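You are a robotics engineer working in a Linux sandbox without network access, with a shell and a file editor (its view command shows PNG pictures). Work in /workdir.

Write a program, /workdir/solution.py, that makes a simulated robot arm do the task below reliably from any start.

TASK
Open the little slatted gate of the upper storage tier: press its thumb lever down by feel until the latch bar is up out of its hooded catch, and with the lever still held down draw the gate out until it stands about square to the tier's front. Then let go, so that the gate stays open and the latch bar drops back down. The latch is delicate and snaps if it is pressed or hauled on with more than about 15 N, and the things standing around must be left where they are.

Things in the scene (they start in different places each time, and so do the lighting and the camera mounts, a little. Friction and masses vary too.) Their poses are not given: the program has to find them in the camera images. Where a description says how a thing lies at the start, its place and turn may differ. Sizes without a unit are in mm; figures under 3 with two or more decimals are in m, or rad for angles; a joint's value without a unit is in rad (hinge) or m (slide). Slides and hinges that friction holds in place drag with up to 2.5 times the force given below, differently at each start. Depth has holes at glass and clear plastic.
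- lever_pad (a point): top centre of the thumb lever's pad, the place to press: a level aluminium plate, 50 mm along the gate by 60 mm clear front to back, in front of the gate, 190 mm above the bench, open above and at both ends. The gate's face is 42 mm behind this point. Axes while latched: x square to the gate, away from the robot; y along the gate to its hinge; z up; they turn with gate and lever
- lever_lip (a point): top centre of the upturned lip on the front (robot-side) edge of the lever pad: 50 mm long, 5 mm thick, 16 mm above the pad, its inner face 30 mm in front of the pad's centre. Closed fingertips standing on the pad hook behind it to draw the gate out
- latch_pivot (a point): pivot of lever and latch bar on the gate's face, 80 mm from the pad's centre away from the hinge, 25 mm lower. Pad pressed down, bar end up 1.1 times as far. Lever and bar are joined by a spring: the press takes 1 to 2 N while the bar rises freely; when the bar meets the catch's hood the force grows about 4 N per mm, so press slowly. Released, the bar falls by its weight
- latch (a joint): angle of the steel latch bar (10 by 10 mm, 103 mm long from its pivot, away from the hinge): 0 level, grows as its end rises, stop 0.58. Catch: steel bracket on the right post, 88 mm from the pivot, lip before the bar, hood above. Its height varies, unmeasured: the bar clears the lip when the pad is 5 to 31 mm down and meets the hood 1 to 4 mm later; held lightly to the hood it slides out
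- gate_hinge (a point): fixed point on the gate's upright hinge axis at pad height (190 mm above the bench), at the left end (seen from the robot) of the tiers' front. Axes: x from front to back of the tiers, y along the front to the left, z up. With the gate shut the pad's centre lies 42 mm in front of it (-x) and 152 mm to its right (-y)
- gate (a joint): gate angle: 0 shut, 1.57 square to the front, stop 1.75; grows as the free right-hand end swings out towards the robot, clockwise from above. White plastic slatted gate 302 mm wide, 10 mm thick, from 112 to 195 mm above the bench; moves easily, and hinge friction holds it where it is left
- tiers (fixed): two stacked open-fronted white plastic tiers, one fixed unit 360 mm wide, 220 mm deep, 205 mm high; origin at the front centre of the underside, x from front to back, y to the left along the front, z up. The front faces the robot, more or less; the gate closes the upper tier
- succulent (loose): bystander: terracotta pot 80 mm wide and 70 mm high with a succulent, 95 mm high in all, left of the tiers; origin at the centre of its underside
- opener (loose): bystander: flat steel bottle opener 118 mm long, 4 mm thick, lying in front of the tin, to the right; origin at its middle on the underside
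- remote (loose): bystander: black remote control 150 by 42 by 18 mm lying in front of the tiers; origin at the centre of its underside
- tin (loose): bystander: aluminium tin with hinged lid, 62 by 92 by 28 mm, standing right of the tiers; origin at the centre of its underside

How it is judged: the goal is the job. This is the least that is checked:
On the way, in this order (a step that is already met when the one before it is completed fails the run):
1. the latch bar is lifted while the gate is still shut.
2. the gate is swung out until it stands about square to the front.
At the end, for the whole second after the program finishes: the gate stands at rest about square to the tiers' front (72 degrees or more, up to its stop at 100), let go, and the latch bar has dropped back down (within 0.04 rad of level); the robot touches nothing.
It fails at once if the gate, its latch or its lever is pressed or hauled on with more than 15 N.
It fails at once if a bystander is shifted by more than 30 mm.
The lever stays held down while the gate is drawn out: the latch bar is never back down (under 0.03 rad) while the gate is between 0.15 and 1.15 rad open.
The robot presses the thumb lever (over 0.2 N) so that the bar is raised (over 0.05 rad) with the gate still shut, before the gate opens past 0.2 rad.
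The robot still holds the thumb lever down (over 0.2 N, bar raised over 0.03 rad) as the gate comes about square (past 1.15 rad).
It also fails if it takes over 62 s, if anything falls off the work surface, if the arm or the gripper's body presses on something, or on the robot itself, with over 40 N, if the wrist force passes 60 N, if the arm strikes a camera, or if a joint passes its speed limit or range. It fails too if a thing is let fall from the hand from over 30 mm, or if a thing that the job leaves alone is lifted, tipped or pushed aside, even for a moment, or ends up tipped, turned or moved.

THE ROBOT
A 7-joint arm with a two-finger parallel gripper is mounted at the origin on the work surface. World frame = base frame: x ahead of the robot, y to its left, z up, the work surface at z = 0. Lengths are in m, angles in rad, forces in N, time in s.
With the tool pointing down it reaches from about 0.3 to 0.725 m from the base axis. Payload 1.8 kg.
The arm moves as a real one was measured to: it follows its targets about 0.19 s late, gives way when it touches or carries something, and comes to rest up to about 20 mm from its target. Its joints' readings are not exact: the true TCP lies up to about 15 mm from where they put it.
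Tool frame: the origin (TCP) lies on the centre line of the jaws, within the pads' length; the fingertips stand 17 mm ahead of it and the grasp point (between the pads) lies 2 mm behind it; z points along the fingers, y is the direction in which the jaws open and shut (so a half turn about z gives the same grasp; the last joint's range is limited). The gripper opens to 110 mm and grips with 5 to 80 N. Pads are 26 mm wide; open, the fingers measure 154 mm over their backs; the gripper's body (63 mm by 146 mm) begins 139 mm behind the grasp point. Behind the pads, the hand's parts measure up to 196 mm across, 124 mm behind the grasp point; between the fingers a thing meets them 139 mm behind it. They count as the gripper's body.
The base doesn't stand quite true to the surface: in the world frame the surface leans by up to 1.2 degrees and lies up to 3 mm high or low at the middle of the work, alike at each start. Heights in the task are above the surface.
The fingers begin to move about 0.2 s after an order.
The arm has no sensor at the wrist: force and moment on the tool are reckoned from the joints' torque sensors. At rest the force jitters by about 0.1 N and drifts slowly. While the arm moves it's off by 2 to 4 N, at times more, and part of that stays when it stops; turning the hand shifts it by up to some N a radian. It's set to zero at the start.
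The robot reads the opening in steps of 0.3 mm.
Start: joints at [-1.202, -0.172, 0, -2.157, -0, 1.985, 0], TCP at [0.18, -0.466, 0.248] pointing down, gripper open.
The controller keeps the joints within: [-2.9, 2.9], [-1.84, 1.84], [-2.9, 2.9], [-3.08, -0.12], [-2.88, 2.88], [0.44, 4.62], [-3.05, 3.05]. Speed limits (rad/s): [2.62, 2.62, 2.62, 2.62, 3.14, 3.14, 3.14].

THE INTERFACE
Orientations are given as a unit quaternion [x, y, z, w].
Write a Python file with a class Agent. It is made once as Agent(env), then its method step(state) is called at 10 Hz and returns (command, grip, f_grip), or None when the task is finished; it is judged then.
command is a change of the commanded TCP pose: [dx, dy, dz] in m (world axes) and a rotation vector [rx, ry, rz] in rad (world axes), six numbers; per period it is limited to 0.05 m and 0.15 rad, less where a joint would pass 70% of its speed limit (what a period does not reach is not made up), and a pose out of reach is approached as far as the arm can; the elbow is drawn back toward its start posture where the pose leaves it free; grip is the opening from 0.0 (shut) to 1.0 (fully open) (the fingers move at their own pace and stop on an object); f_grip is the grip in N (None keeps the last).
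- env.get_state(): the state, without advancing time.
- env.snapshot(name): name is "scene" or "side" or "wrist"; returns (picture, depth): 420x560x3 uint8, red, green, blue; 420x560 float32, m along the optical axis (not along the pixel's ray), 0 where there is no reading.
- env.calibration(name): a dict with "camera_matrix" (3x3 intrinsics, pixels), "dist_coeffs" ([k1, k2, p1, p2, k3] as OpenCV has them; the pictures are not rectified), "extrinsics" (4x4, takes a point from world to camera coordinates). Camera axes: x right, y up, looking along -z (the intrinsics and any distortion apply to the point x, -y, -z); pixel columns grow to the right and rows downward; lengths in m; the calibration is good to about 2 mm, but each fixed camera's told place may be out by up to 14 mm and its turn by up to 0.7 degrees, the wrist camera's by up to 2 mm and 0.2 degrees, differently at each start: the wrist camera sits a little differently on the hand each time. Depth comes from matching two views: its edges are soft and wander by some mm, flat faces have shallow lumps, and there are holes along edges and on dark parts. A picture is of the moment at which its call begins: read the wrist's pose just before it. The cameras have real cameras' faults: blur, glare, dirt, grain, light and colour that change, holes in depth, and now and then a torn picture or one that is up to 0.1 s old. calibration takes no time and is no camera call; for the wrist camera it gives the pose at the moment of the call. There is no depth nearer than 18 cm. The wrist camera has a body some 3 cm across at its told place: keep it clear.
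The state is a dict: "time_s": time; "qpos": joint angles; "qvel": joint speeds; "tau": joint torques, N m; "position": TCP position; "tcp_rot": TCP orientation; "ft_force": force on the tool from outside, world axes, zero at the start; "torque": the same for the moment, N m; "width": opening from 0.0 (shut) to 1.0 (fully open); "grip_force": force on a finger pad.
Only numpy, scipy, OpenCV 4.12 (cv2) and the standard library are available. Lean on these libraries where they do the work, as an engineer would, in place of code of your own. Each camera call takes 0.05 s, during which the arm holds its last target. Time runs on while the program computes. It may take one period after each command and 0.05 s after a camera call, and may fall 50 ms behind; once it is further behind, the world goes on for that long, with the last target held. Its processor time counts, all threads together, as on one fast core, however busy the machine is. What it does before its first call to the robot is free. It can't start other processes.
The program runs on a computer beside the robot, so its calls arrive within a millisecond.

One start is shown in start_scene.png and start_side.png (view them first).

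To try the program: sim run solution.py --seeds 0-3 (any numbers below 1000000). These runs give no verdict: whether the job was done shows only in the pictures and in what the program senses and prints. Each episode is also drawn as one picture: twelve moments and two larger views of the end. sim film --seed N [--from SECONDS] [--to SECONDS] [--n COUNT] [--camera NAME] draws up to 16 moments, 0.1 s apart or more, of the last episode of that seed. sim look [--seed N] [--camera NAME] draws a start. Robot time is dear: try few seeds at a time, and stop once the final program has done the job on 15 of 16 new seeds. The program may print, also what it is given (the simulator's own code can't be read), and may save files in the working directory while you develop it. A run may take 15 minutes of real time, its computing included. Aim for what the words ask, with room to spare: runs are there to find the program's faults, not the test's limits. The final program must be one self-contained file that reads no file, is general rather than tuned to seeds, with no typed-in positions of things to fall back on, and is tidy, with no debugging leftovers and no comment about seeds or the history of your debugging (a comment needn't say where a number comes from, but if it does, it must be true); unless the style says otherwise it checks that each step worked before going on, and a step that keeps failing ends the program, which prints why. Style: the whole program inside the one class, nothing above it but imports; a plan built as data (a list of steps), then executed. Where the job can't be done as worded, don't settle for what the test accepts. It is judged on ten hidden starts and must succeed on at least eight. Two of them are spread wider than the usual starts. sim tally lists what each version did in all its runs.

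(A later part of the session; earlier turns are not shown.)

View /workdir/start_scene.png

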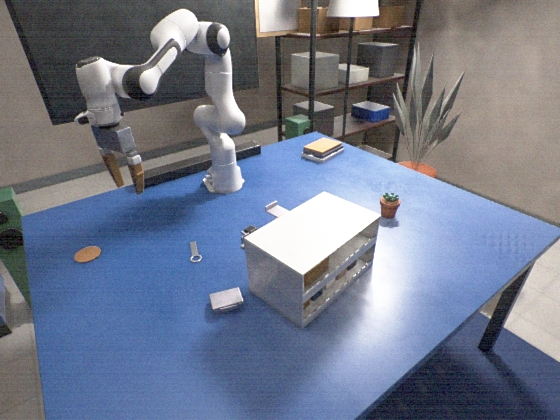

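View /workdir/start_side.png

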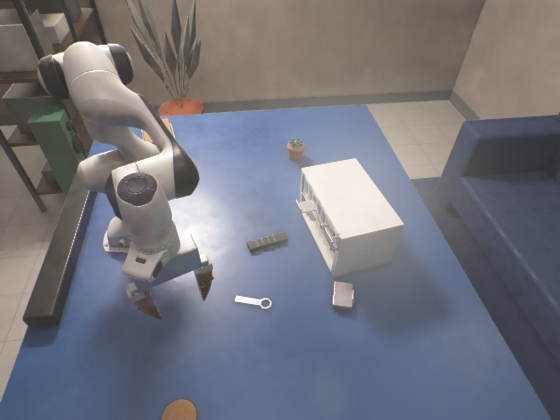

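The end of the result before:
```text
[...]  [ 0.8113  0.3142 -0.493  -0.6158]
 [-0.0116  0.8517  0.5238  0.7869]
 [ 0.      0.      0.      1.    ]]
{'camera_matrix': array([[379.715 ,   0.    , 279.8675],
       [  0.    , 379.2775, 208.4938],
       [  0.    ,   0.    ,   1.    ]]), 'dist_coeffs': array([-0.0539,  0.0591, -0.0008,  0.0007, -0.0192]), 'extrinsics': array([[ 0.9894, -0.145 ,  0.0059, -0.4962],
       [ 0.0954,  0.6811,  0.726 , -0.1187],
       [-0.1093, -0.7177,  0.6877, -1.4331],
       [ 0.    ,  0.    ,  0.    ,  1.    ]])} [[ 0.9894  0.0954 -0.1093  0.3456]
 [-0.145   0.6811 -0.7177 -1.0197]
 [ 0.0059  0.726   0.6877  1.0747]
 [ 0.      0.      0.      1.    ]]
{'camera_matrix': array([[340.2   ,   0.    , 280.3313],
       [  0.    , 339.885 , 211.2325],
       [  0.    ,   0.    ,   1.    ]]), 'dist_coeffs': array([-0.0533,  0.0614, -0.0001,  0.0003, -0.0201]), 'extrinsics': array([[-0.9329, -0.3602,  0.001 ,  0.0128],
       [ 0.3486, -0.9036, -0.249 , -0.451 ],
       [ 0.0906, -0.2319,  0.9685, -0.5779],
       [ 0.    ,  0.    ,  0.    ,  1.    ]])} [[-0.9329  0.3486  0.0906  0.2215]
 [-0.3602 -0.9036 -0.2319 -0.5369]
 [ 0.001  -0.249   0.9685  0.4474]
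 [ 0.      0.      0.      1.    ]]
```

```bash
cd /workdir; cat > u.py <<'E'
import numpy as np, cv2, pickle, glob
np.set_printoptions(precision=4,suppress=True,linewidth=160)
def cloud(c,d):
    v,u=np.mgrid[:420,:560]
    n=cv2.undistortPoints(np.stack([u,v],-1).reshape(-1,1,2).astype(np.float32),c['camera_matrix'],c['dist_coeffs']).reshape(420,560,2)
    P=np.stack([n[...,0]*d,-n[...,1]*d,-d],-1);T=np.linalg.inv(c['extrinsics'])
    return P@T[:3,:3].T+T[:3,3]
E
python3 - <<'E'
from u import *
rows=[]
for k in [50163,52353,67427,39245,54240,19928]:
    o=pickle.load(open(f'd/p0_{k}.pk','rb')); r=[]
    for n in ['scene','side']:
        c,im,d=o[n];P=cloud(c,d)
        m=(d>0)&(abs(P[...,2]-.205)<.02)&(P[...,0]>.3)&(P[...,0]<1.1)&(abs(P[...,1])<.5)
        print(k,n,m.sum(),cv2.minAreaRect(P[m][:,:2].astype(np.float32)),np.median(P[m][:,2]))
        h=cv2.applyColorMap(np.clip((P[...,2]+.02)/.26*255,0,255).astype(np.uint8),cv2.COLORMAP_JET);h[d==0]=0
        r+=[im[...,::-1],h]
    rows.append(np.hstack(r))
cv2.imwrite('a.png',cv2.resize(np.vstack(rows),None,fx=.75,fy=.75,interpolation=cv2.INTER_AREA))
cv2.imwrite('b.png',np.hstack([cv2.resize(o['wrist'][1][...,::-1],(1120,840)),cv2.resize(o['side'][1][120:330,250:460,::-1],(840,840),interpolation=cv2.INTER_CUBIC)]))
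E
```

View /workdir/a.png

View /workdir/b.png

```text
50163 scene 4454 ((0.6134501695632935, 0.01727829873561859), (0.38371652364730835, 0.3379708528518677), 84.31494140625) 0.22089735518054127
50163 side 3992 ((0.6360446810722351, 0.004339873790740967), (0.37842148542404175, 0.29031050205230713), 85.8132095336914) 0.20549020046577948
52353 scene 3266 ((0.6385653018951416, 0.19213137030601501), (0.2896173298358917, 0.403556227684021), 21.791379928588867) 0.2033453692649313
52353 side 2417 ((0.6467709541320801, 0.17889301478862762), (0.2781399190425873, 0.36763274669647217), 21.68840980529785) 0.19500612355071223
67427 scene 4039 ((0.6143783330917358, 0.06689728796482086), (0.30189618468284607, 0.3908189535140991), 6.885657787322998) 0.20612202803246527
67427 side 3575 ((0.683059573173523, 0.07483258843421936), (0.2260356843471527, 0.38854315876960754), 7.1963396072387695) 0.20125993334607106
39245 scene 4461 ((0.7245733141899109, 0.07139738649129868), (0.37502726912498474, 0.2929511070251465), 86.85440826416016) 0.1989938910341259
39245 side 3362 ((0.7701500654220581, 0.06272803246974945), (0.35879093408584595, 0.22327198088169098), 86.97547912597656) 0.194606172972909
54240 scene 5918 ((0.6972374320030212, -0.0632537454366684), (0.38591963052749634, 0.3190472424030304), 76.14344024658203) 0.21768708750245724
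54240 side 4474 ((0.7167217135429382, -0.07428306341171265), (0.38053929805755615, 0.29916295409202576), 74.34981536865234) 0.2042751147305395
19928 scene 5016 ((0.6703079342842102, -0.007371068000793457), (0.30839505791664124, 0.39174899458885193), 5.463919639587402) 0.21131329823320827
19928 side 4382 ((0.6791332960128784, 0.007721602916717529), (0.31507590413093567, 0.39451128244400024), 5.192096710205078) 0.21580213865938175
```

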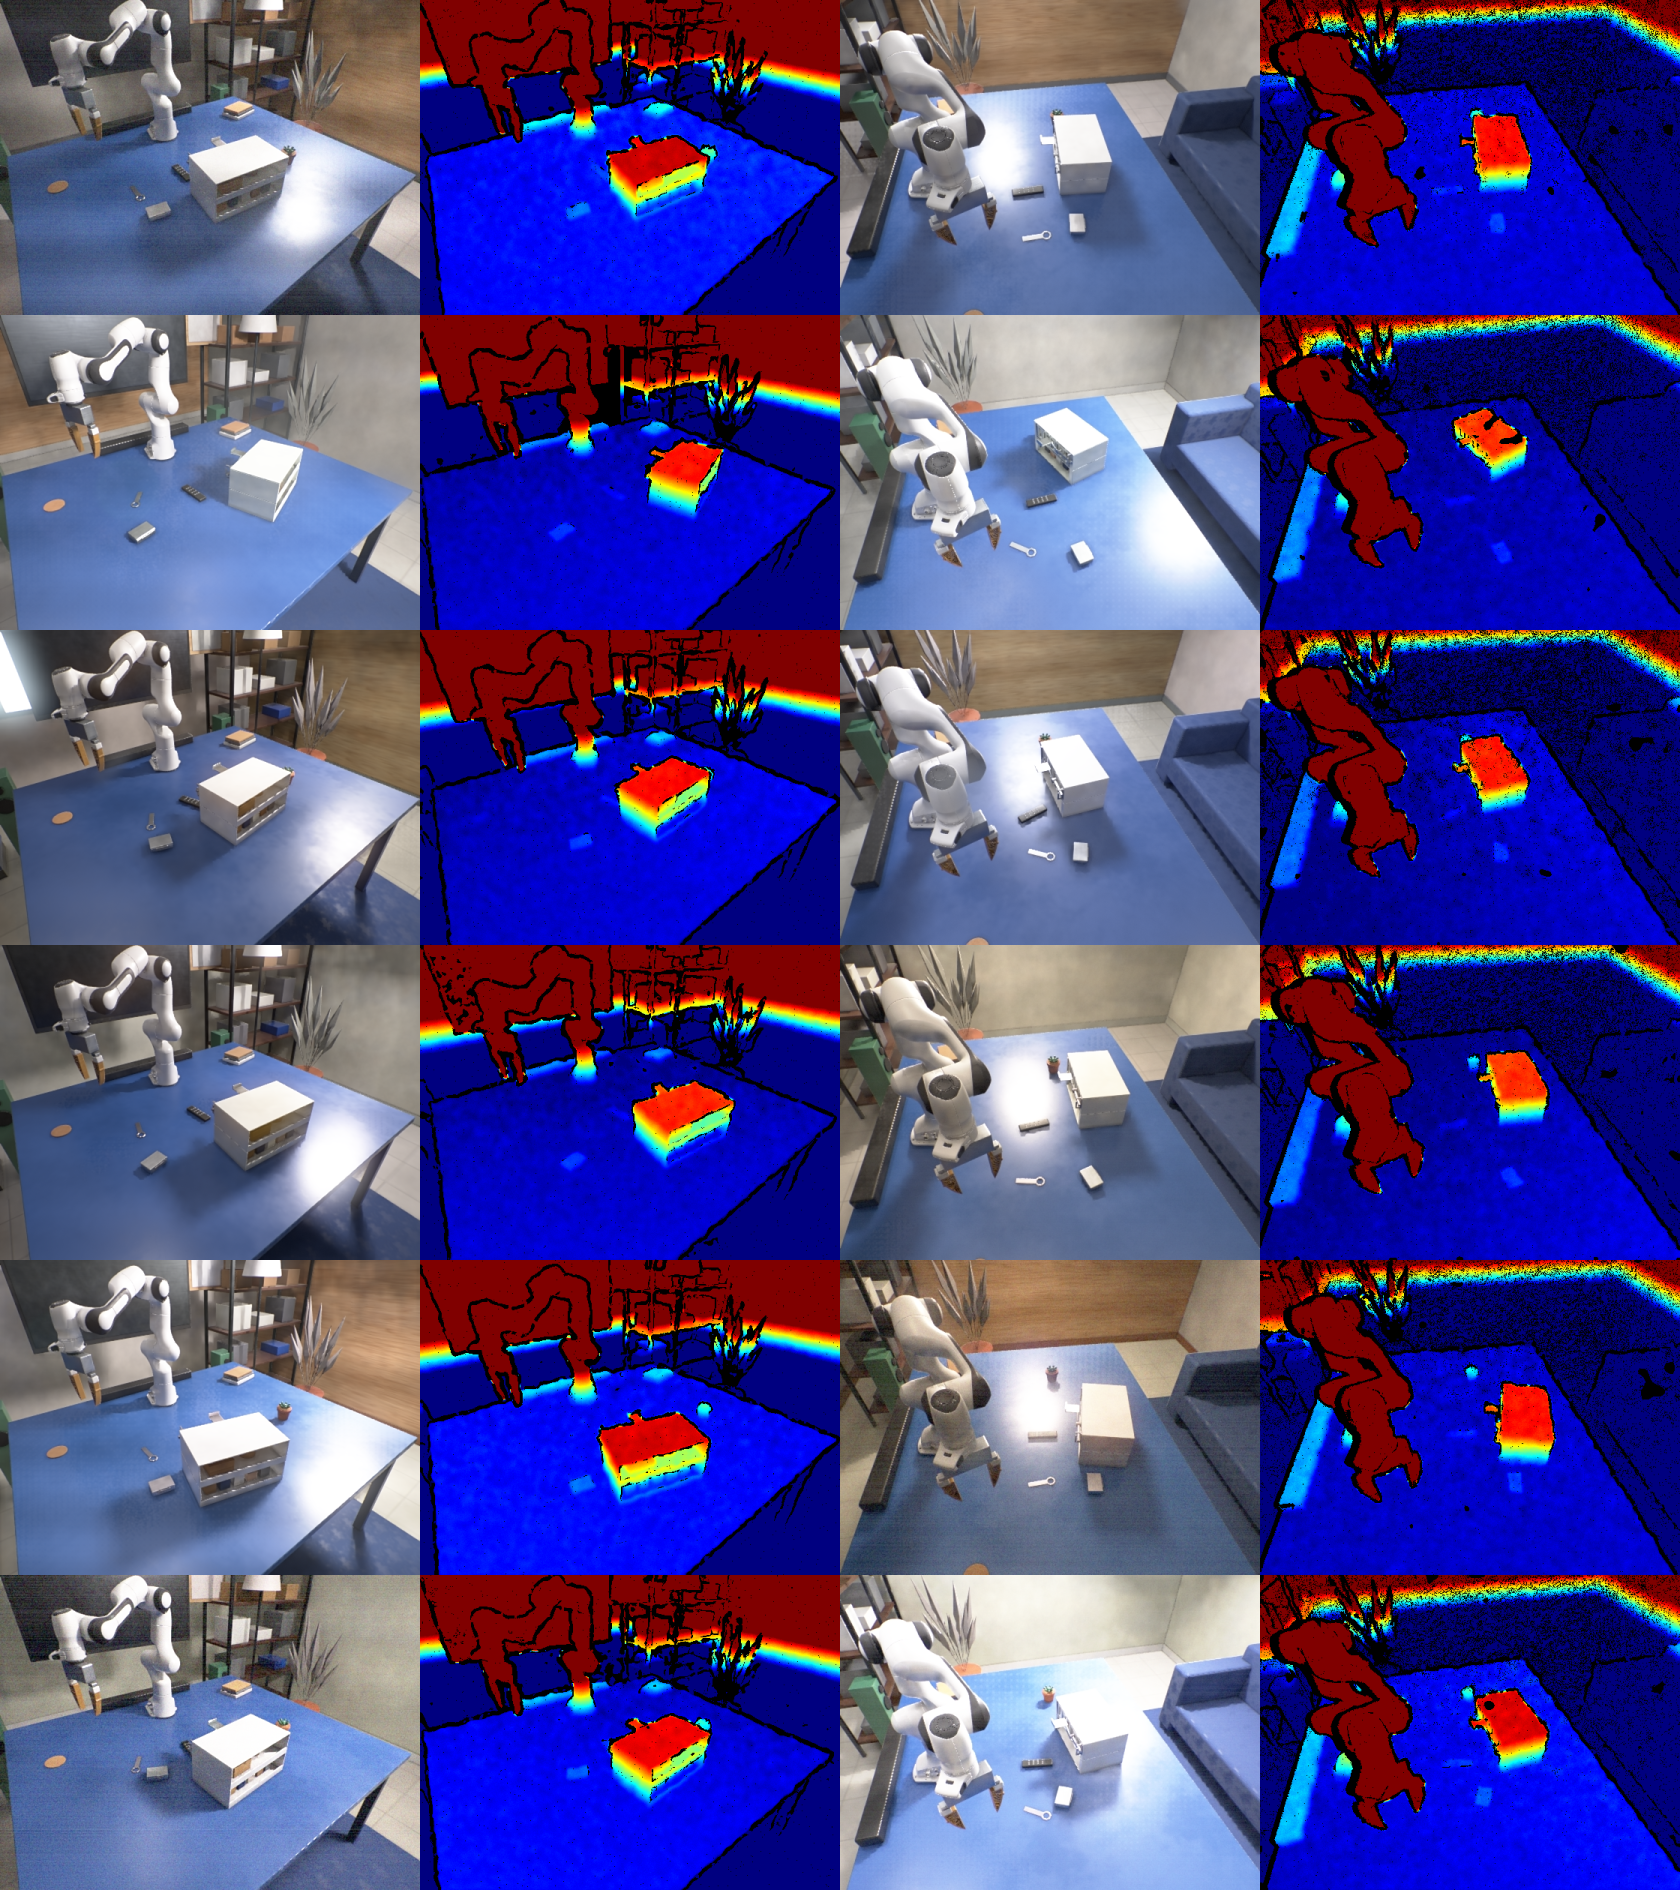

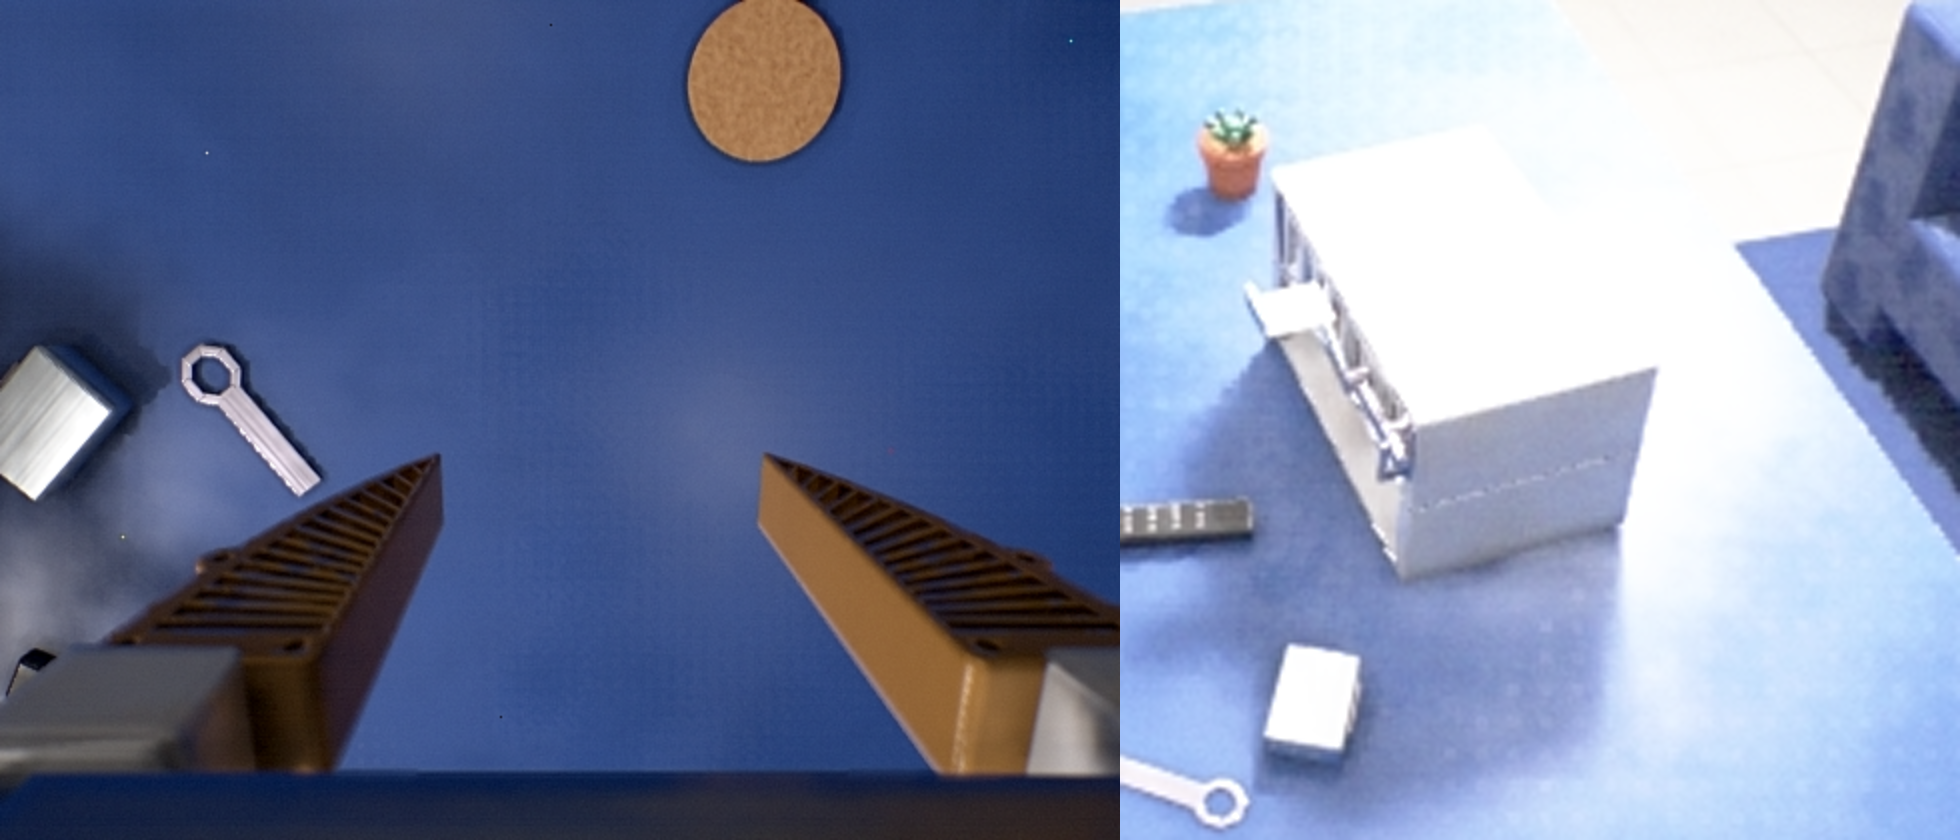

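```bash
cd /workdir; cat > p1.py <<'E'
import numpy as np, pickle, cv2
from scipy.spatial.transform import Rotation as R
def cloud(c,d):
    v,u=np.mgrid[:420,:560]
    n=cv2.undistortPoints(np.stack([u,v],-1).reshape(-1,1,2).astype(np.float32),c['camera_matrix'],c['dist_coeffs']).reshape(420,560,2)
    P=np.stack([n[...,0]*d,-n[...,1]*d,-d],-1);T=np.linalg.inv(c['extrinsics'])
    return P@T[:3,:3].T+T[:3,3]
class Agent:
    def __init__(s, env): s.env=env; s.g=s.run(); s.log=[]; s.shots=[]; s.tag=''
    def step(s, st):
        s.st=st
        r=next(s.g,None)
        s.log.append((s.tag,st,s.p.copy(),s.r.as_quat()))
        if r is None: pickle.dump((s.log,s.shots),open('/workdir/d/p1_%d.pk'%s.k,'wb'))
        return r
    def go(s,p,r):
        c=np.r_[p-s.p,(r*s.r.inv()).as_rotvec()]; s.p=p.copy(); s.r=r
        return c,0.,20
    def move(s,p,r,T):
        p0,r0=s.p,s.r;w=(r*r0.inv()).as_rotvec();n=int(T*10)
        for i in range(1,n+1):
            a=.5-.5*np.cos(np.pi*i/n); yield s.go(p0+a*(p-p0),R.from_rotvec(a*w)*r0)
    def wait(s,n):
        for i in range(n): yield s.go(s.p,s.r)
    def shot(s):
        st=s.env.get_state();c=s.env.calibration('wrist'); s.shots.append((st,c)+tuple(s.env.snapshot('wrist')))
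    def run(s):
        s.p=s.st['position'].copy(); s.r=R.from_quat(s.st['tcp_rot'])
        s.k=int(abs(s.env.calibration('scene')['extrinsics'][0][3])*1e7)%100000
        c=s.env.calibration('side');im,d=s.env.snapshot('side');P=cloud(c,d)
        m=(d>0)&(abs(P[...,2]-.205)<.03)&(P[...,0]>.35)&(P[...,0]<1.1)&(abs(P[...,1])<.5)
        m=cv2.morphologyEx(m.astype(np.uint8),cv2.MORPH_OPEN,np.ones((13,13)))>0
        (cx,cy),(w,h),a=cv2.minAreaRect(P[m][:,:2].astype(np.float32))
        a=np.radians((a+45)%90-45); print(s.k,cx,cy,w,h,a)
        ex=np.array([np.cos(a),np.sin(a),0]);F=np.array([cx,cy,0])-.11*ex
        r=R.from_euler('z',a)*R.from_euler('x',np.pi); Z=np.array([0,0,1.])
        s.tag='go'
        yield from s.move(s.p+.06*Z,s.r,.6)
        yield from s.move(F-.12*ex+.29*Z,r,3)
        s.tag='w';yield from s.wait(15); s.shot()
        yield from s.wait(1); s.shot()
        s.tag='go'
        yield from s.move(F-.06*ex+.255*Z,r,1.5)
        s.tag='w';yield from s.wait(10); s.shot()
        yield from s.move(F-.06*ex+.31*Z,r,1.)
        yield from s.wait(10)
        s.tag='down'
        for i in range(40): yield s.go(s.p-.0008*Z,r)
        s.tag='w';yield from s.wait(10)
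        s.tag='down'
        for i in range(30): yield s.go(s.p-.0004*Z,r)
        s.tag='w';yield from s.wait(10)
        s.tag='back'
        for i in range(40): yield s.go(s.p-.001*ex,r)
        s.tag='w';yield from s.wait(10)
E
sim run p1.py --seeds 0-1
cat >> u.py <<'E'
def plot(t,series,fn,W=1600,H=230):
    out=[]
    for name,Y in series:
        Y=np.asarray(Y,float).reshape(len(t),-1);im=np.full((H,W,3),255,np.uint8);lo,hi=np.nanmin(Y),np.nanmax(Y)+1e-9
        X=lambda x:60+(x-t[0])/(t[-1]-t[0])*(W-70);V=lambda y:H-20-(y-lo)/(hi-lo)*(H-35)
        st=10**np.floor(np.log10((hi-lo)/2.5));st*=[k for k in(1,2,5,10) if (hi-lo)/st/k<9][0]
        for y in np.arange(np.ceil(lo/st)*st,hi,st): cv2.line(im,(60,int(V(y))),(W,int(V(y))),(220,)*3);cv2.putText(im,'%.4g'%round(y,6),(2,int(V(y))+4),0,.4,(0,0,0))
        for x in np.arange(np.ceil(t[0]),t[-1]): cv2.line(im,(int(X(x)),0),(int(X(x)),H-15),(230,)*3);cv2.putText(im,'%d'%x,(int(X(x))-5,H-3),0,.4,(0,0,0))
        for j in range(Y.shape[1]): cv2.polylines(im,[np.c_[X(t),V(Y[:,j])].astype(np.int32)],False,[(0,0,220),(0,150,0),(220,0,0),(0,0,0),(200,0,200),(0,180,180),(180,180,0)][j],1,cv2.LINE_AA)
        cv2.putText(im,name,(70,14),0,.5,(0,0,0));out.append(im)
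    im=np.vstack(out)
    if fn: cv2.imwrite(fn,im)
    return im
E
python3 - <<'E'
from u import *
from scipy.spatial.transform import Rotation as R
rows=[];pl=[]
for k in [50163,52353]:
    log,sh=pickle.load(open(f'd/p1_{k}.pk','rb'))
    t=np.array([l[1]['time_s'] for l in log]);p=np.array([l[1]['position'] for l in log]);c=np.array([l[2] for l in log]);f=np.array([l[1]['ft_force'] for l in log])
    e=np.array([(R.from_quat(l[1]['tcp_rot'])*R.from_quat(l[3]).inv()).as_rotvec() for l in log])
    pl.append(plot(t,[('p-cmd',np.clip(p-c,-.02,.02)*1e3),('f',f),('rot',np.clip(e,-.05,.05))],None))
    r=[]
    for st,c,im,d in sh[1:]:
        P=cloud(c,d)
        h=cv2.applyColorMap(np.clip((P[...,2]-.14)/.09*255,0,255).astype(np.uint8),cv2.COLORMAP_JET);h[d==0]=0
        r+=[im[...,::-1],h]
    rows.append(np.hstack(r))
cv2.imwrite('a.png',np.vstack(rows));cv2.imwrite('b.png',np.vstack(pl))
E
```

View /workdir/a.png

View /workdir/b.png

```text
seed 0: ran (25.2 s)
  peaks (forces smoothed over 0.04 s; joint_speed as a share of its limit): {'wrist_N': 1.21, 'joint_speed': 0.17}
  printed:
    50163 0.6697736978530884 -0.04131728410720825 0.2843233644962311 0.21736839413642883 -0.13876587281134176
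seed 1: ran (25.2 s)
  peaks (forces smoothed over 0.04 s; joint_speed as a share of its limit): {'wrist_N': 1.23, 'joint_speed': 0.28}
  printed:
    52353 0.6233227849006653 0.25487658381462097 0.225080206990242 0.19311505556106567 -0.2568098223388315
seed 0 drawn, picture: /workdir/pics/film_8_0.png
seed 1 drawn, picture: /workdir/pics/film_8_1.png
2 run
```

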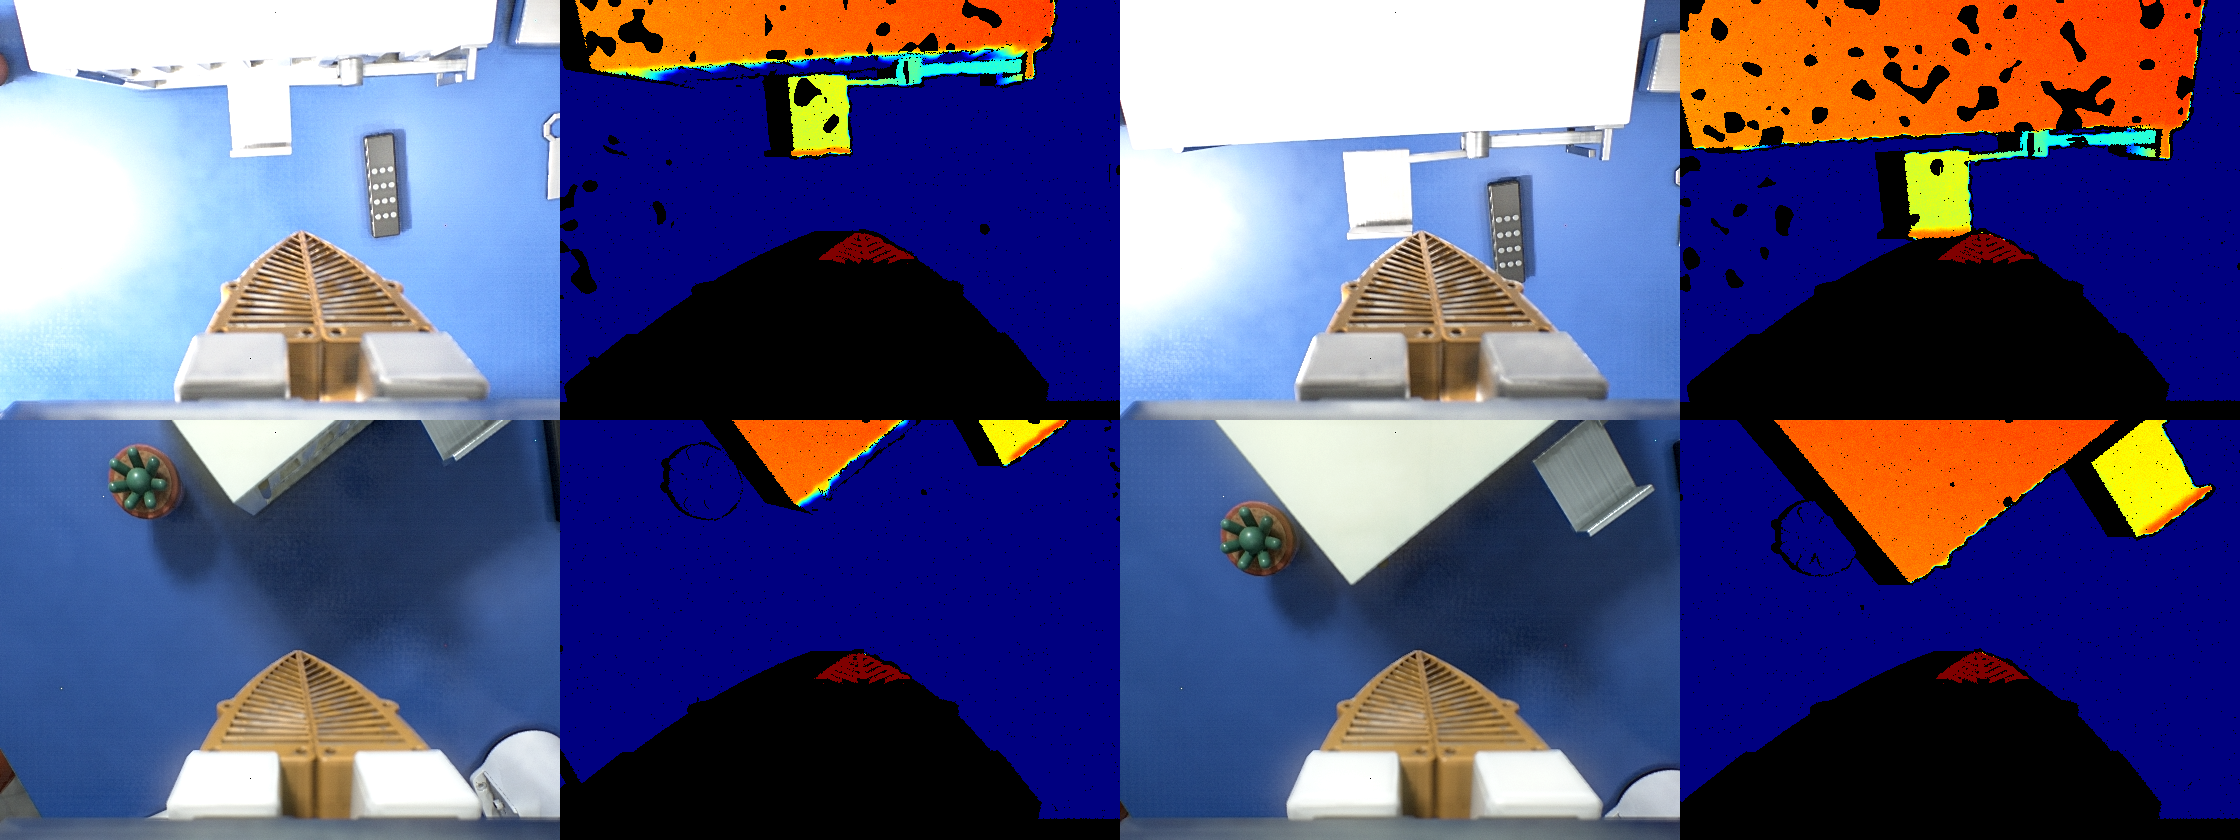

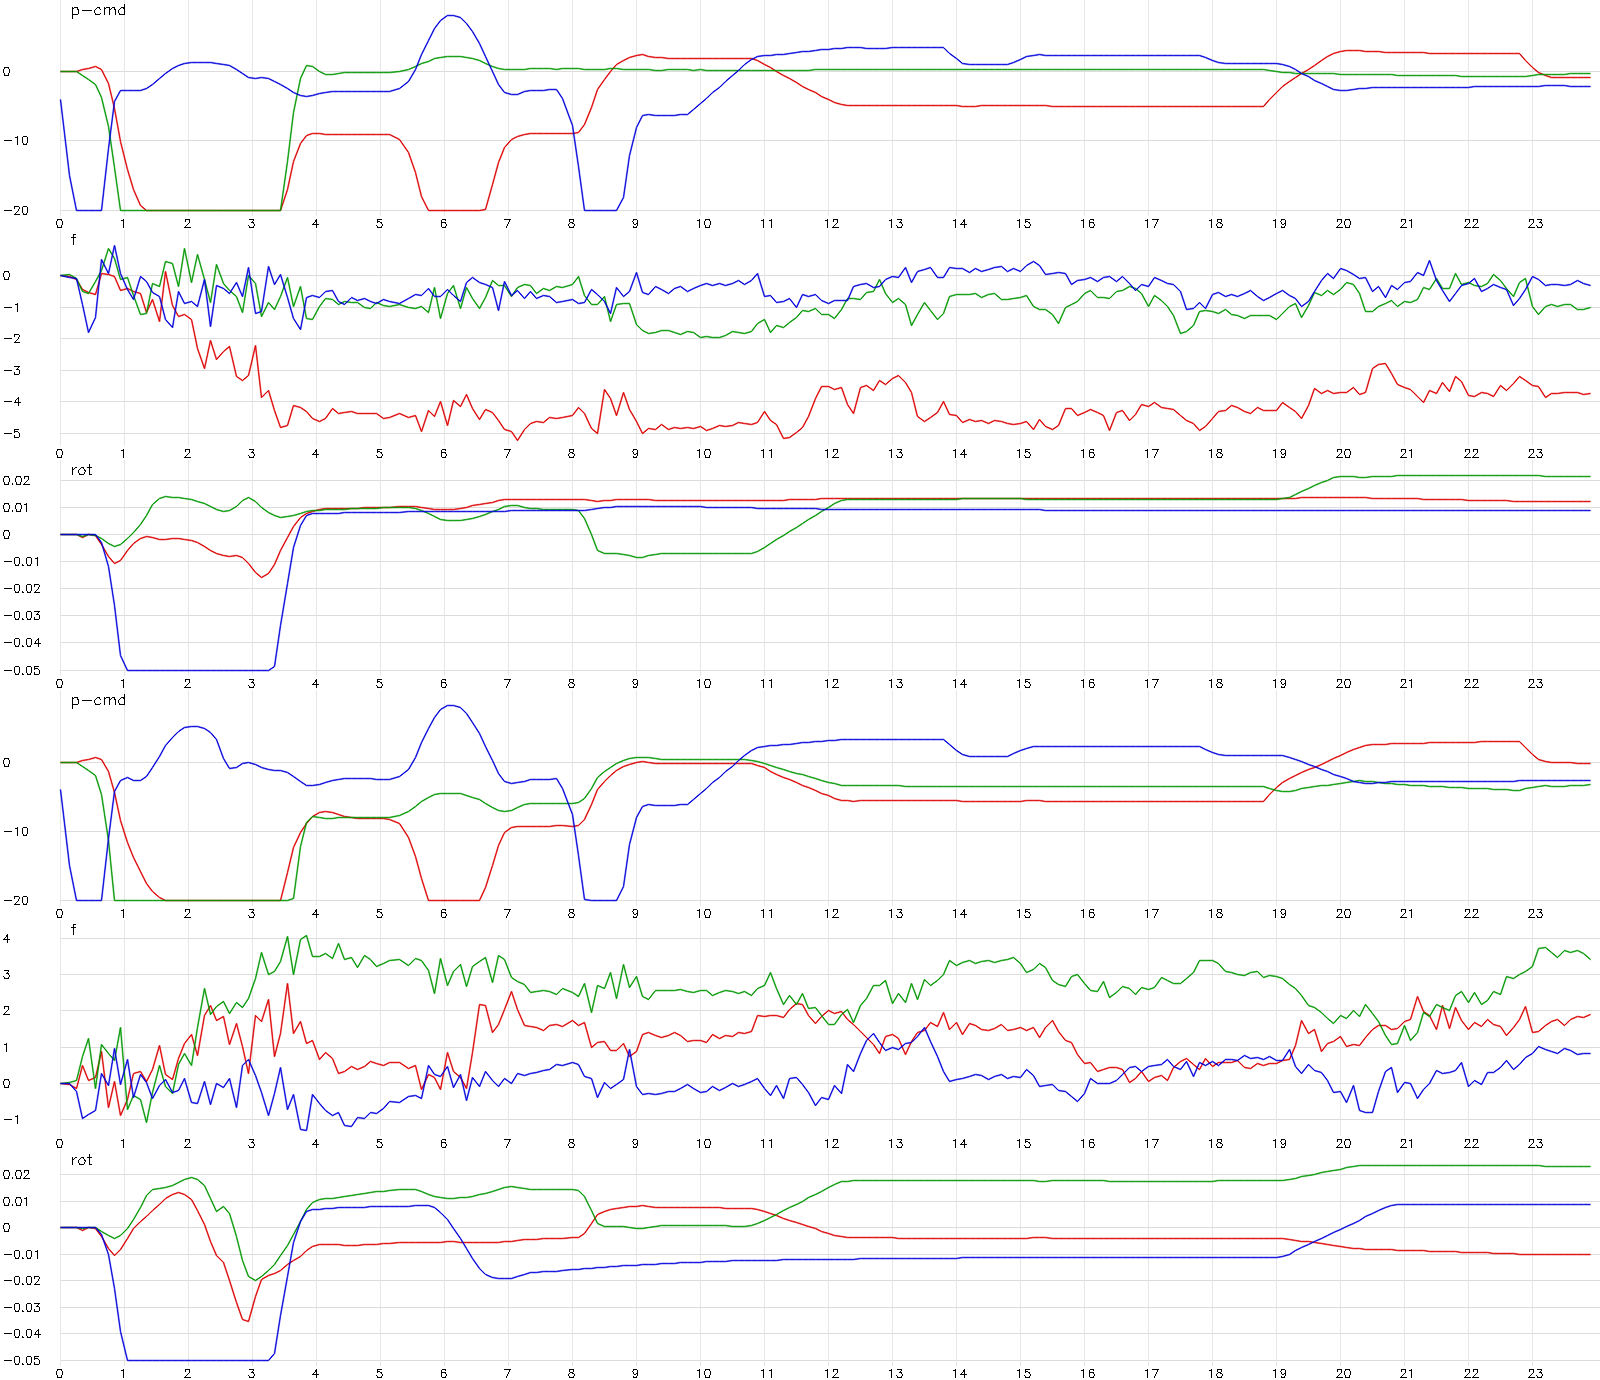

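```bash
cd /workdir; cat > solution.py <<'E'
from collections import deque

import cv2
import numpy as np
from scipy import ndimage
from scipy.spatial.transform import Rotation
from scipy.stats import theilslopes


class Agent:
    """Unlatches the upper tier's gate by feel and draws it out square.

    The shut fingertips stand on the lever pad just behind its lip, and the
    hand turns about the hinge with the gate. Each step of the plan is a
    generator that yields one command per period and raises Failure if its
    check is not met.

    The gate frame has its origin on the hinge at pad height and the tiers'
    axes: x to the back, y to the left, z up.
    """

    class Failure(Exception):
        """A step did not achieve what it is for."""

    PERIOD = 0.1
    TIME_LIMIT = 58.0
    GRIP_FORCE = 20.0
    TIP_AHEAD = 0.017
    TIP_HALF_WIDTH = 0.013
    TOOL_DOWN = Rotation.from_euler("x", np.pi)
    UP = np.array([0.0, 0.0, 1.0])
    CELL = 0.002

    TIERS_SIZE = np.array([0.220, 0.360, 0.205])
    PAD_HEIGHT = 0.190
    PAD_CENTRE = np.array([-0.042, -0.152, 0.0])
    PAD_WIDTH = 0.050
    LIP_INNER = 0.030
    LIP_OUTER = 0.035

    LIP_GAP = 0.007         # between fingers and lip on the way down
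    HOVER = 0.035           # fingertips above the pad, clear of lip and tiers
    HOOD_FORCE = 4.0        # well above what the freely rising bar takes
    PULL_LIMIT = 8.0
    FORCE_LIMIT = 11.0
    MAX_DEPTH = 0.042
    CARRY_DEPTH = 0.020     # lever about midway between level and its stop
    CLEAR_ANGLE = 0.16      # the bar has left the catch
    OPEN_ANGLE = np.pi / 2

    def __init__(self, env):
        self.env = env
        # (name, action, recovery after a failure, step at which to resume)
        self.plan = [
            ("find tiers", self.find_tiers, self.pause, "find tiers"),
            ("go to tiers", self.go_to_tiers, self.pause, "go to tiers"),
            ("find lever", self.find_lever, self.shift_view, "find lever"),
            ("hover", self.hover, self.pause, "hover"),
            ("press lever", self.press_lever, self.back_off, "hover"),
            ("leave catch", self.leave_catch, self.back_off, "hover"),
            ("swing gate", self.swing_gate, self.ease_pull, "swing gate"),
            ("let go", self.let_go, self.pause, "let go"),
            ("inspect", self.inspect, self.shift_view, "inspect"),
        ]
        self.commands = self.execute()

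    def step(self, state):
        self.state = state
        return next(self.commands, None)

    def execute(self, tries=3):
        self.goal = np.array(self.state["position"])
        self.turn = Rotation.from_quat(self.state["tcp_rot"])
        self.past_goals = deque([self.goal] * 3, maxlen=3)
        self.trim = np.zeros(3)
        self.angle = 0.0
        self.on_lever = False
        self.hold_force = self.HOOD_FORCE

        names = [entry[0] for entry in self.plan]
        failures = dict.fromkeys(names, 0)
        index = 0
        while index < len(self.plan):
            name, action, recovery, resume = self.plan[index]
            try:
                yield from action()
                index += 1
            except self.Failure as reason:
                failures[name] += 1
                print(f"'{name}' failed: {reason}")
                if failures[name] == tries or self.state["time_s"] > self.TIME_LIMIT:
                    print("Giving up: the job is not confirmed done.")
                    if self.on_lever:
                        yield from self.lift()
                    return
                yield from recovery()
                index = names.index(resume)

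    # ---- Steps ----

    def find_tiers(self):
        """Rough pose of the tiers from the outline of their top in the fixed cameras."""
        fits = [self.fit_top(self.cloud(name, stride=2)) for name in ("scene", "side")]
        fits = [fit for fit in fits if fit is not None]
        if not fits:
            raise self.Failure("neither fixed camera shows the tiers' top")
        centre, inward = np.mean(fits, axis=0)
        self.axes = Rotation.from_euler("z", np.arctan2(inward[1], inward[0]))
        self.front = centre - inward * self.TIERS_SIZE[0] / 2
        yield from self.pause(self.PERIOD)

    def go_to_tiers(self):
        """Bring the wrist camera above the top's front edge."""
        view = self.front + self.axes.apply([-0.075, 0.0, 0.075])
        yield from self.move(np.r_[self.goal[:2], view[2] + 0.02], self.turn, 0.7)
        yield from self.move(view, self.axes * self.TOOL_DOWN, 3.0)
        yield from self.pause(0.8)
        self.check_arrival(0.03)

    def find_lever(self):
        """Set the gate frame from several wrist pictures that agree."""
        fits = yield from self.observe(self.fit_lever)
        pads = np.array([pad for pad, _ in fits])
        pad = np.median(pads, axis=0)
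        agree = np.linalg.norm(pads - pad, axis=1) < 0.003
        if agree.sum() < 2:
            raise self.Failure("the pictures disagree about the pad's place")
        self.axes = Rotation.concatenate([axes for _, axes in fits])[agree].mean()
        self.hinge = pad - self.axes.apply(self.PAD_CENTRE)

    def hover(self):
        self.height = self.HOVER
        yield from self.move(*self.lever_pose(), 1.2)
        yield from self.pause(0.3)
        self.check_arrival(0.025)

    def press_lever(self):
        """Go down until the force rises as the bar meets the hood."""
        # The force is tared in the same steady descent in which it is then read.
        free = deque(maxlen=12)
        while self.height > 0.004:
            self.height -= 0.001
            yield self.command(*self.lever_pose(), trim=(1, 1, 0))
            free.append(self.state["ft_force"])
            self.tare = np.median(free, axis=0)
            if np.linalg.norm(self.force()) > 5.0:
                raise self.Failure("the fingers met something above the pad")
        if np.linalg.norm((self.state["position"] - self.goal)[:2]) > 0.004:
            raise self.Failure("the fingers are not over their place on the pad")

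        self.on_lever = True
        felt = 0
        while felt < 3:
            if self.force()[2] > self.hold_force - (0.5 if felt else 0.0):
                felt += 1
            else:
                felt = 0
                self.height -= 0.0005
            if self.tip()[2] < -self.MAX_DEPTH or self.height < -self.MAX_DEPTH - 0.02:
                raise self.Failure("no hood felt within the lever's travel")
            yield self.command(*self.lever_pose(), trim=(1, 1, 0))
        if self.tip()[2] > -0.002:
            raise self.Failure("the lever did not give")

    def leave_catch(self):
        """Draw the bar out of the catch, holding it lightly to the hood."""
        lowest = self.height - 0.004
        while self.hand_angle() < self.CLEAR_ANGLE:
            self.check_pull()
            excess = self.force()[2] - self.hold_force
            self.height = max(lowest, self.height + np.clip(0.00015 * excess, -0.0003, 0.001))
            self.angle += 0.005
            yield self.command(*self.lever_pose())

    def swing_gate(self):
        """Follow the arc about the hinge with the lever held partly down."""
        end = self.OPEN_ANGLE + 0.5 * self.LIP_GAP / abs(self.PAD_CENTRE[1])
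        rate = 0.005
        while self.angle < end:
            self.check_pull()
            rate = min(rate + 0.001, 0.02, 0.003 + 0.15 * (end - self.angle))
            self.angle += rate
            self.height += np.clip(-self.CARRY_DEPTH - self.height, -0.0005, 0.0005)
            yield self.command(*self.lever_pose(), trim=(0.3, 0.3, 0.3))
        yield from self.pause(0.4)
        if abs(self.hand_angle() - end) > 0.12:
            raise self.Failure("the hand did not reach the end of the arc")

    def let_go(self):
        yield from self.lift()
        if self.tip()[2] < 0.02:
            raise self.Failure("the fingers are not clear of the lever")

    def inspect(self):
        """Confirm from above that the gate stands square and the lever is level again."""
        view = self.hinge + self.gate_axes().apply(self.PAD_CENTRE + [-0.035, 0.0, 0.095])
        yield from self.move(view + self.view_shift, self.turn, 1.0)
        yield from self.pause(0.6)
        fits = yield from self.observe(self.fit_open_gate)
        gate, latch = np.median(fits, axis=0)
        seen = f"gate at {np.degrees(gate):.0f} degrees, latch at {latch:.3f} rad"
        if gate < np.radians(76) or abs(latch) > 0.04:
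            raise self.Failure(seen)
        print(f"Done: {seen}.")

    # ---- Recoveries ----

    def pause(self, seconds=0.5):
        for _ in range(round(seconds / self.PERIOD)):
            yield self.command(self.goal, self.turn)

    def shift_view(self):
        yield from self.move(self.goal + self.turn.apply([-0.01, 0.015, -0.025]), self.turn, 0.8)
        yield from self.pause(0.6)

    def back_off(self):
        """Undo the pull and leave the lever, to press a little more firmly next time."""
        while self.angle > 0.0:
            self.angle = max(0.0, self.angle - 0.01)
            yield self.command(*self.lever_pose())
        self.hold_force = min(self.hold_force + 1.0, 6.0)
        yield from self.lift()

    def ease_pull(self):
        self.angle = self.hand_angle() - 0.02
        yield from self.move(*self.lever_pose(), 0.3)
        yield from self.pause()

    # ---- Motion and feel ----

    def command(self, goal, turn, trim=(0, 0, 0)):
        """Command a TCP pose; trim weights, per axis, the integral action on the position."""
        error = np.mean([self.past_goals[0], self.past_goals[1]], axis=0) - self.state["position"]
        trim = np.clip(self.trim + 0.2 * np.multiply(trim, error), -0.02, 0.02)
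        change = np.r_[goal - self.goal + trim - self.trim, (turn * self.turn.inv()).as_rotvec()]
        self.goal, self.turn, self.trim = goal, turn, trim
        self.past_goals.append(goal)
        return change, 0.0, self.GRIP_FORCE

    def move(self, goal, turn, seconds):
        start, start_turn = self.goal, self.turn
        twist = (turn * start_turn.inv()).as_rotvec()
        for phase in np.linspace(0.0, np.pi, round(seconds / self.PERIOD) + 1)[1:]:
            share = (1.0 - np.cos(phase)) / 2
            yield self.command(start + share * (goal - start),
                               Rotation.from_rotvec(share * twist) * start_turn)

    def lift(self):
        """Let the lever come up gently, then rise clear of it."""
        while self.height < self.HOVER:
            self.height += 0.0015 if self.height < 0.01 else 0.003
            yield self.command(*self.lever_pose(), trim=(1, 1, 0.3))
        self.on_lever = False
        yield from self.pause(0.3)

    def gate_axes(self):
        return self.axes * Rotation.from_euler("z", -self.angle)

    def lever_pose(self):
        """TCP pose with the fingertips behind the lip, at the present angle and height."""
        behind_lip = self.LIP_GAP + self.TIP_HALF_WIDTH - self.LIP_INNER
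        place = self.PAD_CENTRE + [behind_lip, 0.0, self.height + self.TIP_AHEAD]
        return self.hinge + self.gate_axes().apply(place), self.gate_axes() * self.TOOL_DOWN

    def tip(self):
        """Measured place of the fingertips in the gate frame."""
        ahead = Rotation.from_quat(self.state["tcp_rot"]).apply([0.0, 0.0, self.TIP_AHEAD])
        return self.axes.inv().apply(self.state["position"] + ahead - self.hinge)

    def hand_angle(self):
        """How far the fingertips have really gone round the hinge."""
        goal = self.axes.inv().apply(self.lever_pose()[0] - self.hinge)
        return self.angle + np.angle(complex(*goal[:2]) / complex(*self.tip()[:2]))

    def force(self):
        """Force on the fingers in the turning gate's axes: x resists the pull, z the press."""
        return self.gate_axes().inv().apply(self.state["ft_force"] - self.tare)

    def check_pull(self):
        force = self.force()
        if force[0] > self.PULL_LIMIT or np.linalg.norm(force) > self.FORCE_LIMIT:
            raise self.Failure(f"the gate resists with {np.linalg.norm(force):.1f} N")
        if self.angle - self.hand_angle() > 0.25:
            raise self.Failure("the hand does not follow the arc")

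    def check_arrival(self, tolerance):
        miss = np.linalg.norm(self.state["position"] - self.goal)
        if miss > tolerance:
            raise self.Failure(f"the hand stopped {miss * 1000:.0f} mm from its goal")

    # ---- Vision ----

    def cloud(self, camera, stride=1):
        """World points of a fresh depth picture."""
        calibration = self.env.calibration(camera)
        depth = self.env.snapshot(camera)[1][::stride, ::stride]
        rows, columns = np.nonzero(depth)
        if not len(rows):
            return np.empty((0, 3))
        pixels = np.c_[columns, rows].astype(np.float32)[:, None] * stride
        rays = cv2.undistortPoints(pixels, calibration["camera_matrix"], calibration["dist_coeffs"])
        points = np.c_[rays[:, 0], np.ones(len(rows))] * [1, -1, -1] * depth[rows, columns, None]
        to_world = np.linalg.inv(calibration["extrinsics"])
        return points @ to_world[:3, :3].T + to_world[:3, 3]

    def observe(self, fit, wanted=3, pictures=6):
        """Results of a fit on several wrist pictures, passing over those it rejects."""
        results = []
        for _ in range(pictures):
            try:
                results.append(fit(self.cloud("wrist")))
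            except self.Failure as reason:
                rejection = reason
            yield from self.pause(self.PERIOD)
            if len(results) == wanted:
                return results
        raise rejection

    def fit_plane(self, points, bands):
        """A point and the upward normal of the dominant, nearly level plane."""
        centre, normal = np.median(points, axis=0), self.UP
        for band in bands:
            near = points[np.abs((points - centre) @ normal) < band]
            centre = near.mean(axis=0)
            normal = np.linalg.eigh(np.cov(near.T))[1][:, 0]
        return centre, normal * np.sign(normal[2])

    def largest_patch(self, points, gap, neck):
        """Plan-view cells of the largest patch, with gaps bridged and thinner necks cut off."""
        if len(points) < 100:
            return np.empty((0, 2))
        corner = points[:, :2].min(axis=0) - gap - neck
        cells = ((points[:, :2] - corner) / self.CELL).round().astype(int)
        grid = np.zeros(cells.max(axis=0) + cells.min(axis=0) + 1, np.uint8)
        grid[tuple(cells.T)] = 1
        gap_disc, neck_disc = (
            cv2.getStructuringElement(cv2.MORPH_ELLIPSE, (round(size / self.CELL) | 1,) * 2)
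            for size in (gap, neck))
        grid = ndimage.binary_fill_holes(cv2.morphologyEx(grid, cv2.MORPH_CLOSE, gap_disc))
        grid = cv2.morphologyEx(grid.astype(np.uint8), cv2.MORPH_OPEN, neck_disc)
        labels, count = ndimage.label(grid)
        if not count:
            return np.empty((0, 2))
        largest = np.bincount(labels[labels > 0]).argmax()
        return corner + np.argwhere(labels == largest) * self.CELL

    def fit_top(self, points):
        """Centre of the tiers' top and the direction from front to back, or None."""
        points = points[(points[:, 0] > 0.15) & (np.linalg.norm(points[:, :2], axis=1) < 1.15)]
        bench = points[np.abs(points[:, 2]) < 0.05]
        if len(bench) < 500:
            return None
        origin, normal = self.fit_plane(bench, (0.03, 0.015, 0.008))
        top = points[np.abs((points - origin) @ normal - self.TIERS_SIZE[2]) < 0.015]
        patch = self.largest_patch(top, gap=0.04, neck=0.09)
        if not len(patch):
            return None
        corners = cv2.boxPoints(cv2.minAreaRect(patch.astype(np.float32)))
        sides = sorted(np.diff(corners[:3], axis=0), key=np.linalg.norm)
        size = np.linalg.norm(sides, axis=1)
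        if np.abs(size - self.TIERS_SIZE[:2]).max() > 0.05:
            return None
        centre = corners.mean(axis=0)
        inward = sides[0] / size[0] * np.sign(sides[0] @ centre)
        return np.r_[centre, self.TIERS_SIZE[2]], np.r_[inward, 0.0]

    def front_edge(self, points, strip=0.005):
        """Slope and offset of the line x = slope * y + offset that bounds the points in front."""
        strips = np.unique((points[:, 1] // strip).astype(int), return_inverse=True)[1]
        index = np.arange(strips.max() + 1)
        slope, offset, *_ = theilslopes(ndimage.minimum(points[:, 0], strips, index),
                                        ndimage.mean(points[:, 1], strips, index), method="joint")
        return slope, offset

    def fit_lever(self, points):
        """Centre of the latched lever's pad and the tiers' axes."""
        local = self.axes.inv().apply(points - self.front)
        top = points[(np.abs(local - [0.05, 0.0, 0.0]) < [0.05, 0.16, 0.04]).all(axis=1)]
        if len(top) < 3000:
            raise self.Failure("the tiers' top is not in the wrist camera's view")
        centre, normal = self.fit_plane(top, (0.015, 0.006, 0.003))
        left = np.cross(normal, self.axes.apply([1.0, 0.0, 0.0]))
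        axes = Rotation.from_matrix(np.c_[np.cross(left, normal), left, normal])

        local = axes.inv().apply(points - centre)
        level = local[(np.abs(local[:, 2]) < 0.004) & (np.abs(local[:, 1]) < 0.2)]
        patch = self.largest_patch(level, gap=0.01, neck=0.025)
        if len(patch) < 2000:
            raise self.Failure("too little of the top's front edge is seen")
        slope, offset = self.front_edge(patch)
        edge = centre + axes.apply([offset, 0.0, self.PAD_HEIGHT - self.TIERS_SIZE[2]])
        axes = axes * Rotation.from_euler("z", -np.arctan(slope))

        local = axes.inv().apply(points - edge)
        lever = local[(np.abs(local - [-0.06, 0.0, 0.007]) < [0.045, 0.1, 0.014]).all(axis=1)]
        patch = self.largest_patch(lever, gap=0.014, neck=0.014)
        if len(patch) < 300:
            raise self.Failure("no lever pad seen in front of the gate")
        right, left = np.percentile(patch[:, 1], [2, 98])
        pad = np.array([np.percentile(patch[:, 0], 2) + self.LIP_OUTER, (left + right) / 2, 0.0])
        if abs(left - right - self.PAD_WIDTH) > 0.012 or abs(pad[0] - self.PAD_CENTRE[0]) > 0.012:
            raise self.Failure("what stands in front of the gate is not the pad's size")
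        self.dbg = (pad, left - right, np.median(lever[:, 2]))
        return edge + axes.apply(pad), axes

    def fit_open_gate(self, points):
        return np.pi / 2, 0.0
    view_shift = 0
E
cat > t.py <<'E'
from u import *
import time
from solution import Agent, Rotation
class Env:
    def calibration(s,n): return s.o[n][0]
    def snapshot(s,n): return s.o[n][1:]
for k in [50163,52353,67427,39245,54240,19928]:
    e=Env();e.o=pickle.load(open(f'd/p0_{k}.pk','rb'));a=Agent(e)
    for n in['scene','side']:
        t=time.time();f=a.fit_top(a.cloud(n,2));print(k,n,f and (f[0],np.degrees(np.arctan2(f[1][1],f[1][0]))),round(time.time()-t,3))
    if k==50163:
        try: next(a.find_tiers())
        except AttributeError: pass
        for sh in pickle.load(open(f'd/p1_{k}.pk','rb'))[1]:
            e.o['wrist']=sh[1:];t=time.time();p,ax=a.fit_lever(a.cloud('wrist'));print(p,ax.as_euler('xyz',True),a.dbg,time.time()-t)
            P=cloud(sh[1],sh[3]);L=Rotation.from_quat(sh[0]['tcp_rot']).inv().apply(P[(sh[3]>0)&(sh[3]<.235)&(np.mgrid[:420,:560][0]>225)]-sh[0]['position']);print(' finger',np.median(L,0),L.max(0))
E
python3 t.py
```

```text
50163 scene (array([0.6673, 0.0017, 0.205 ]), np.float32(-4.6858964)) 0.043
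50163 side (array([ 0.6679, -0.0104,  0.205 ]), np.float32(-7.206065)) 0.024
[0.5309 0.0105 0.193 ] [-1.204  -1.4414 -4.6432] (array([-0.041, -0.014,  0.   ]), np.float64(0.04800000000000001), np.float64(0.0005455941175476392)) 0.05740523338317871
 finger [ 0.0124  0.0002 -0.022 ] [0.0143 0.0279 0.0195]
[0.5297 0.0099 0.193 ] [-1.2091 -1.4666 -4.7091] (array([-0.0426, -0.0068,  0.    ]), np.float64(0.04800000000000001), np.float64(0.0006368786672155108)) 0.038083791732788086
 finger [ 0.0124  0.0004 -0.0218] [0.0139 0.032  0.0191]
[0.5311 0.0092 0.1934] [-1.1687 -1.1635 -4.613 ] (array([-0.042 , -0.0016,  0.    ]), np.float64(0.04800000000000001), np.float64(0.00019615234723039602)) 0.04319024085998535
 finger [ 0.0123  0.0006 -0.0209] [0.0144 0.033  0.019 ]
52353 scene (array([0.6771, 0.1837, 0.205 ]), np.float32(22.319445)) 0.041
52353 side (array([0.6645, 0.2041, 0.205 ]), np.float32(23.355574)) 0.025
67427 scene (array([0.6566, 0.055 , 0.205 ]), np.float32(5.7106028)) 0.033
67427 side (array([0.6793, 0.0652, 0.205 ]), np.float32(8.1301)) 0.038
39245 scene (array([0.7523, 0.0637, 0.205 ]), np.float32(-1.8933936)) 0.025
39245 side (array([0.7692, 0.0638, 0.205 ]), np.float32(-2.8623965)) 0.023
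54240 scene (array([ 0.7399, -0.0849,  0.205 ]), np.float32(-13.627011)) 0.025
54240 side (array([ 0.7467, -0.0993,  0.205 ]), np.float32(-15.422158)) 0.032
19928 scene (array([ 0.7094, -0.0146,  0.205 ]), np.float32(6.0823298)) 0.042
19928 side (array([ 0.7093, -0.0063,  0.205 ]), np.float32(6.8817263)) 0.032
```

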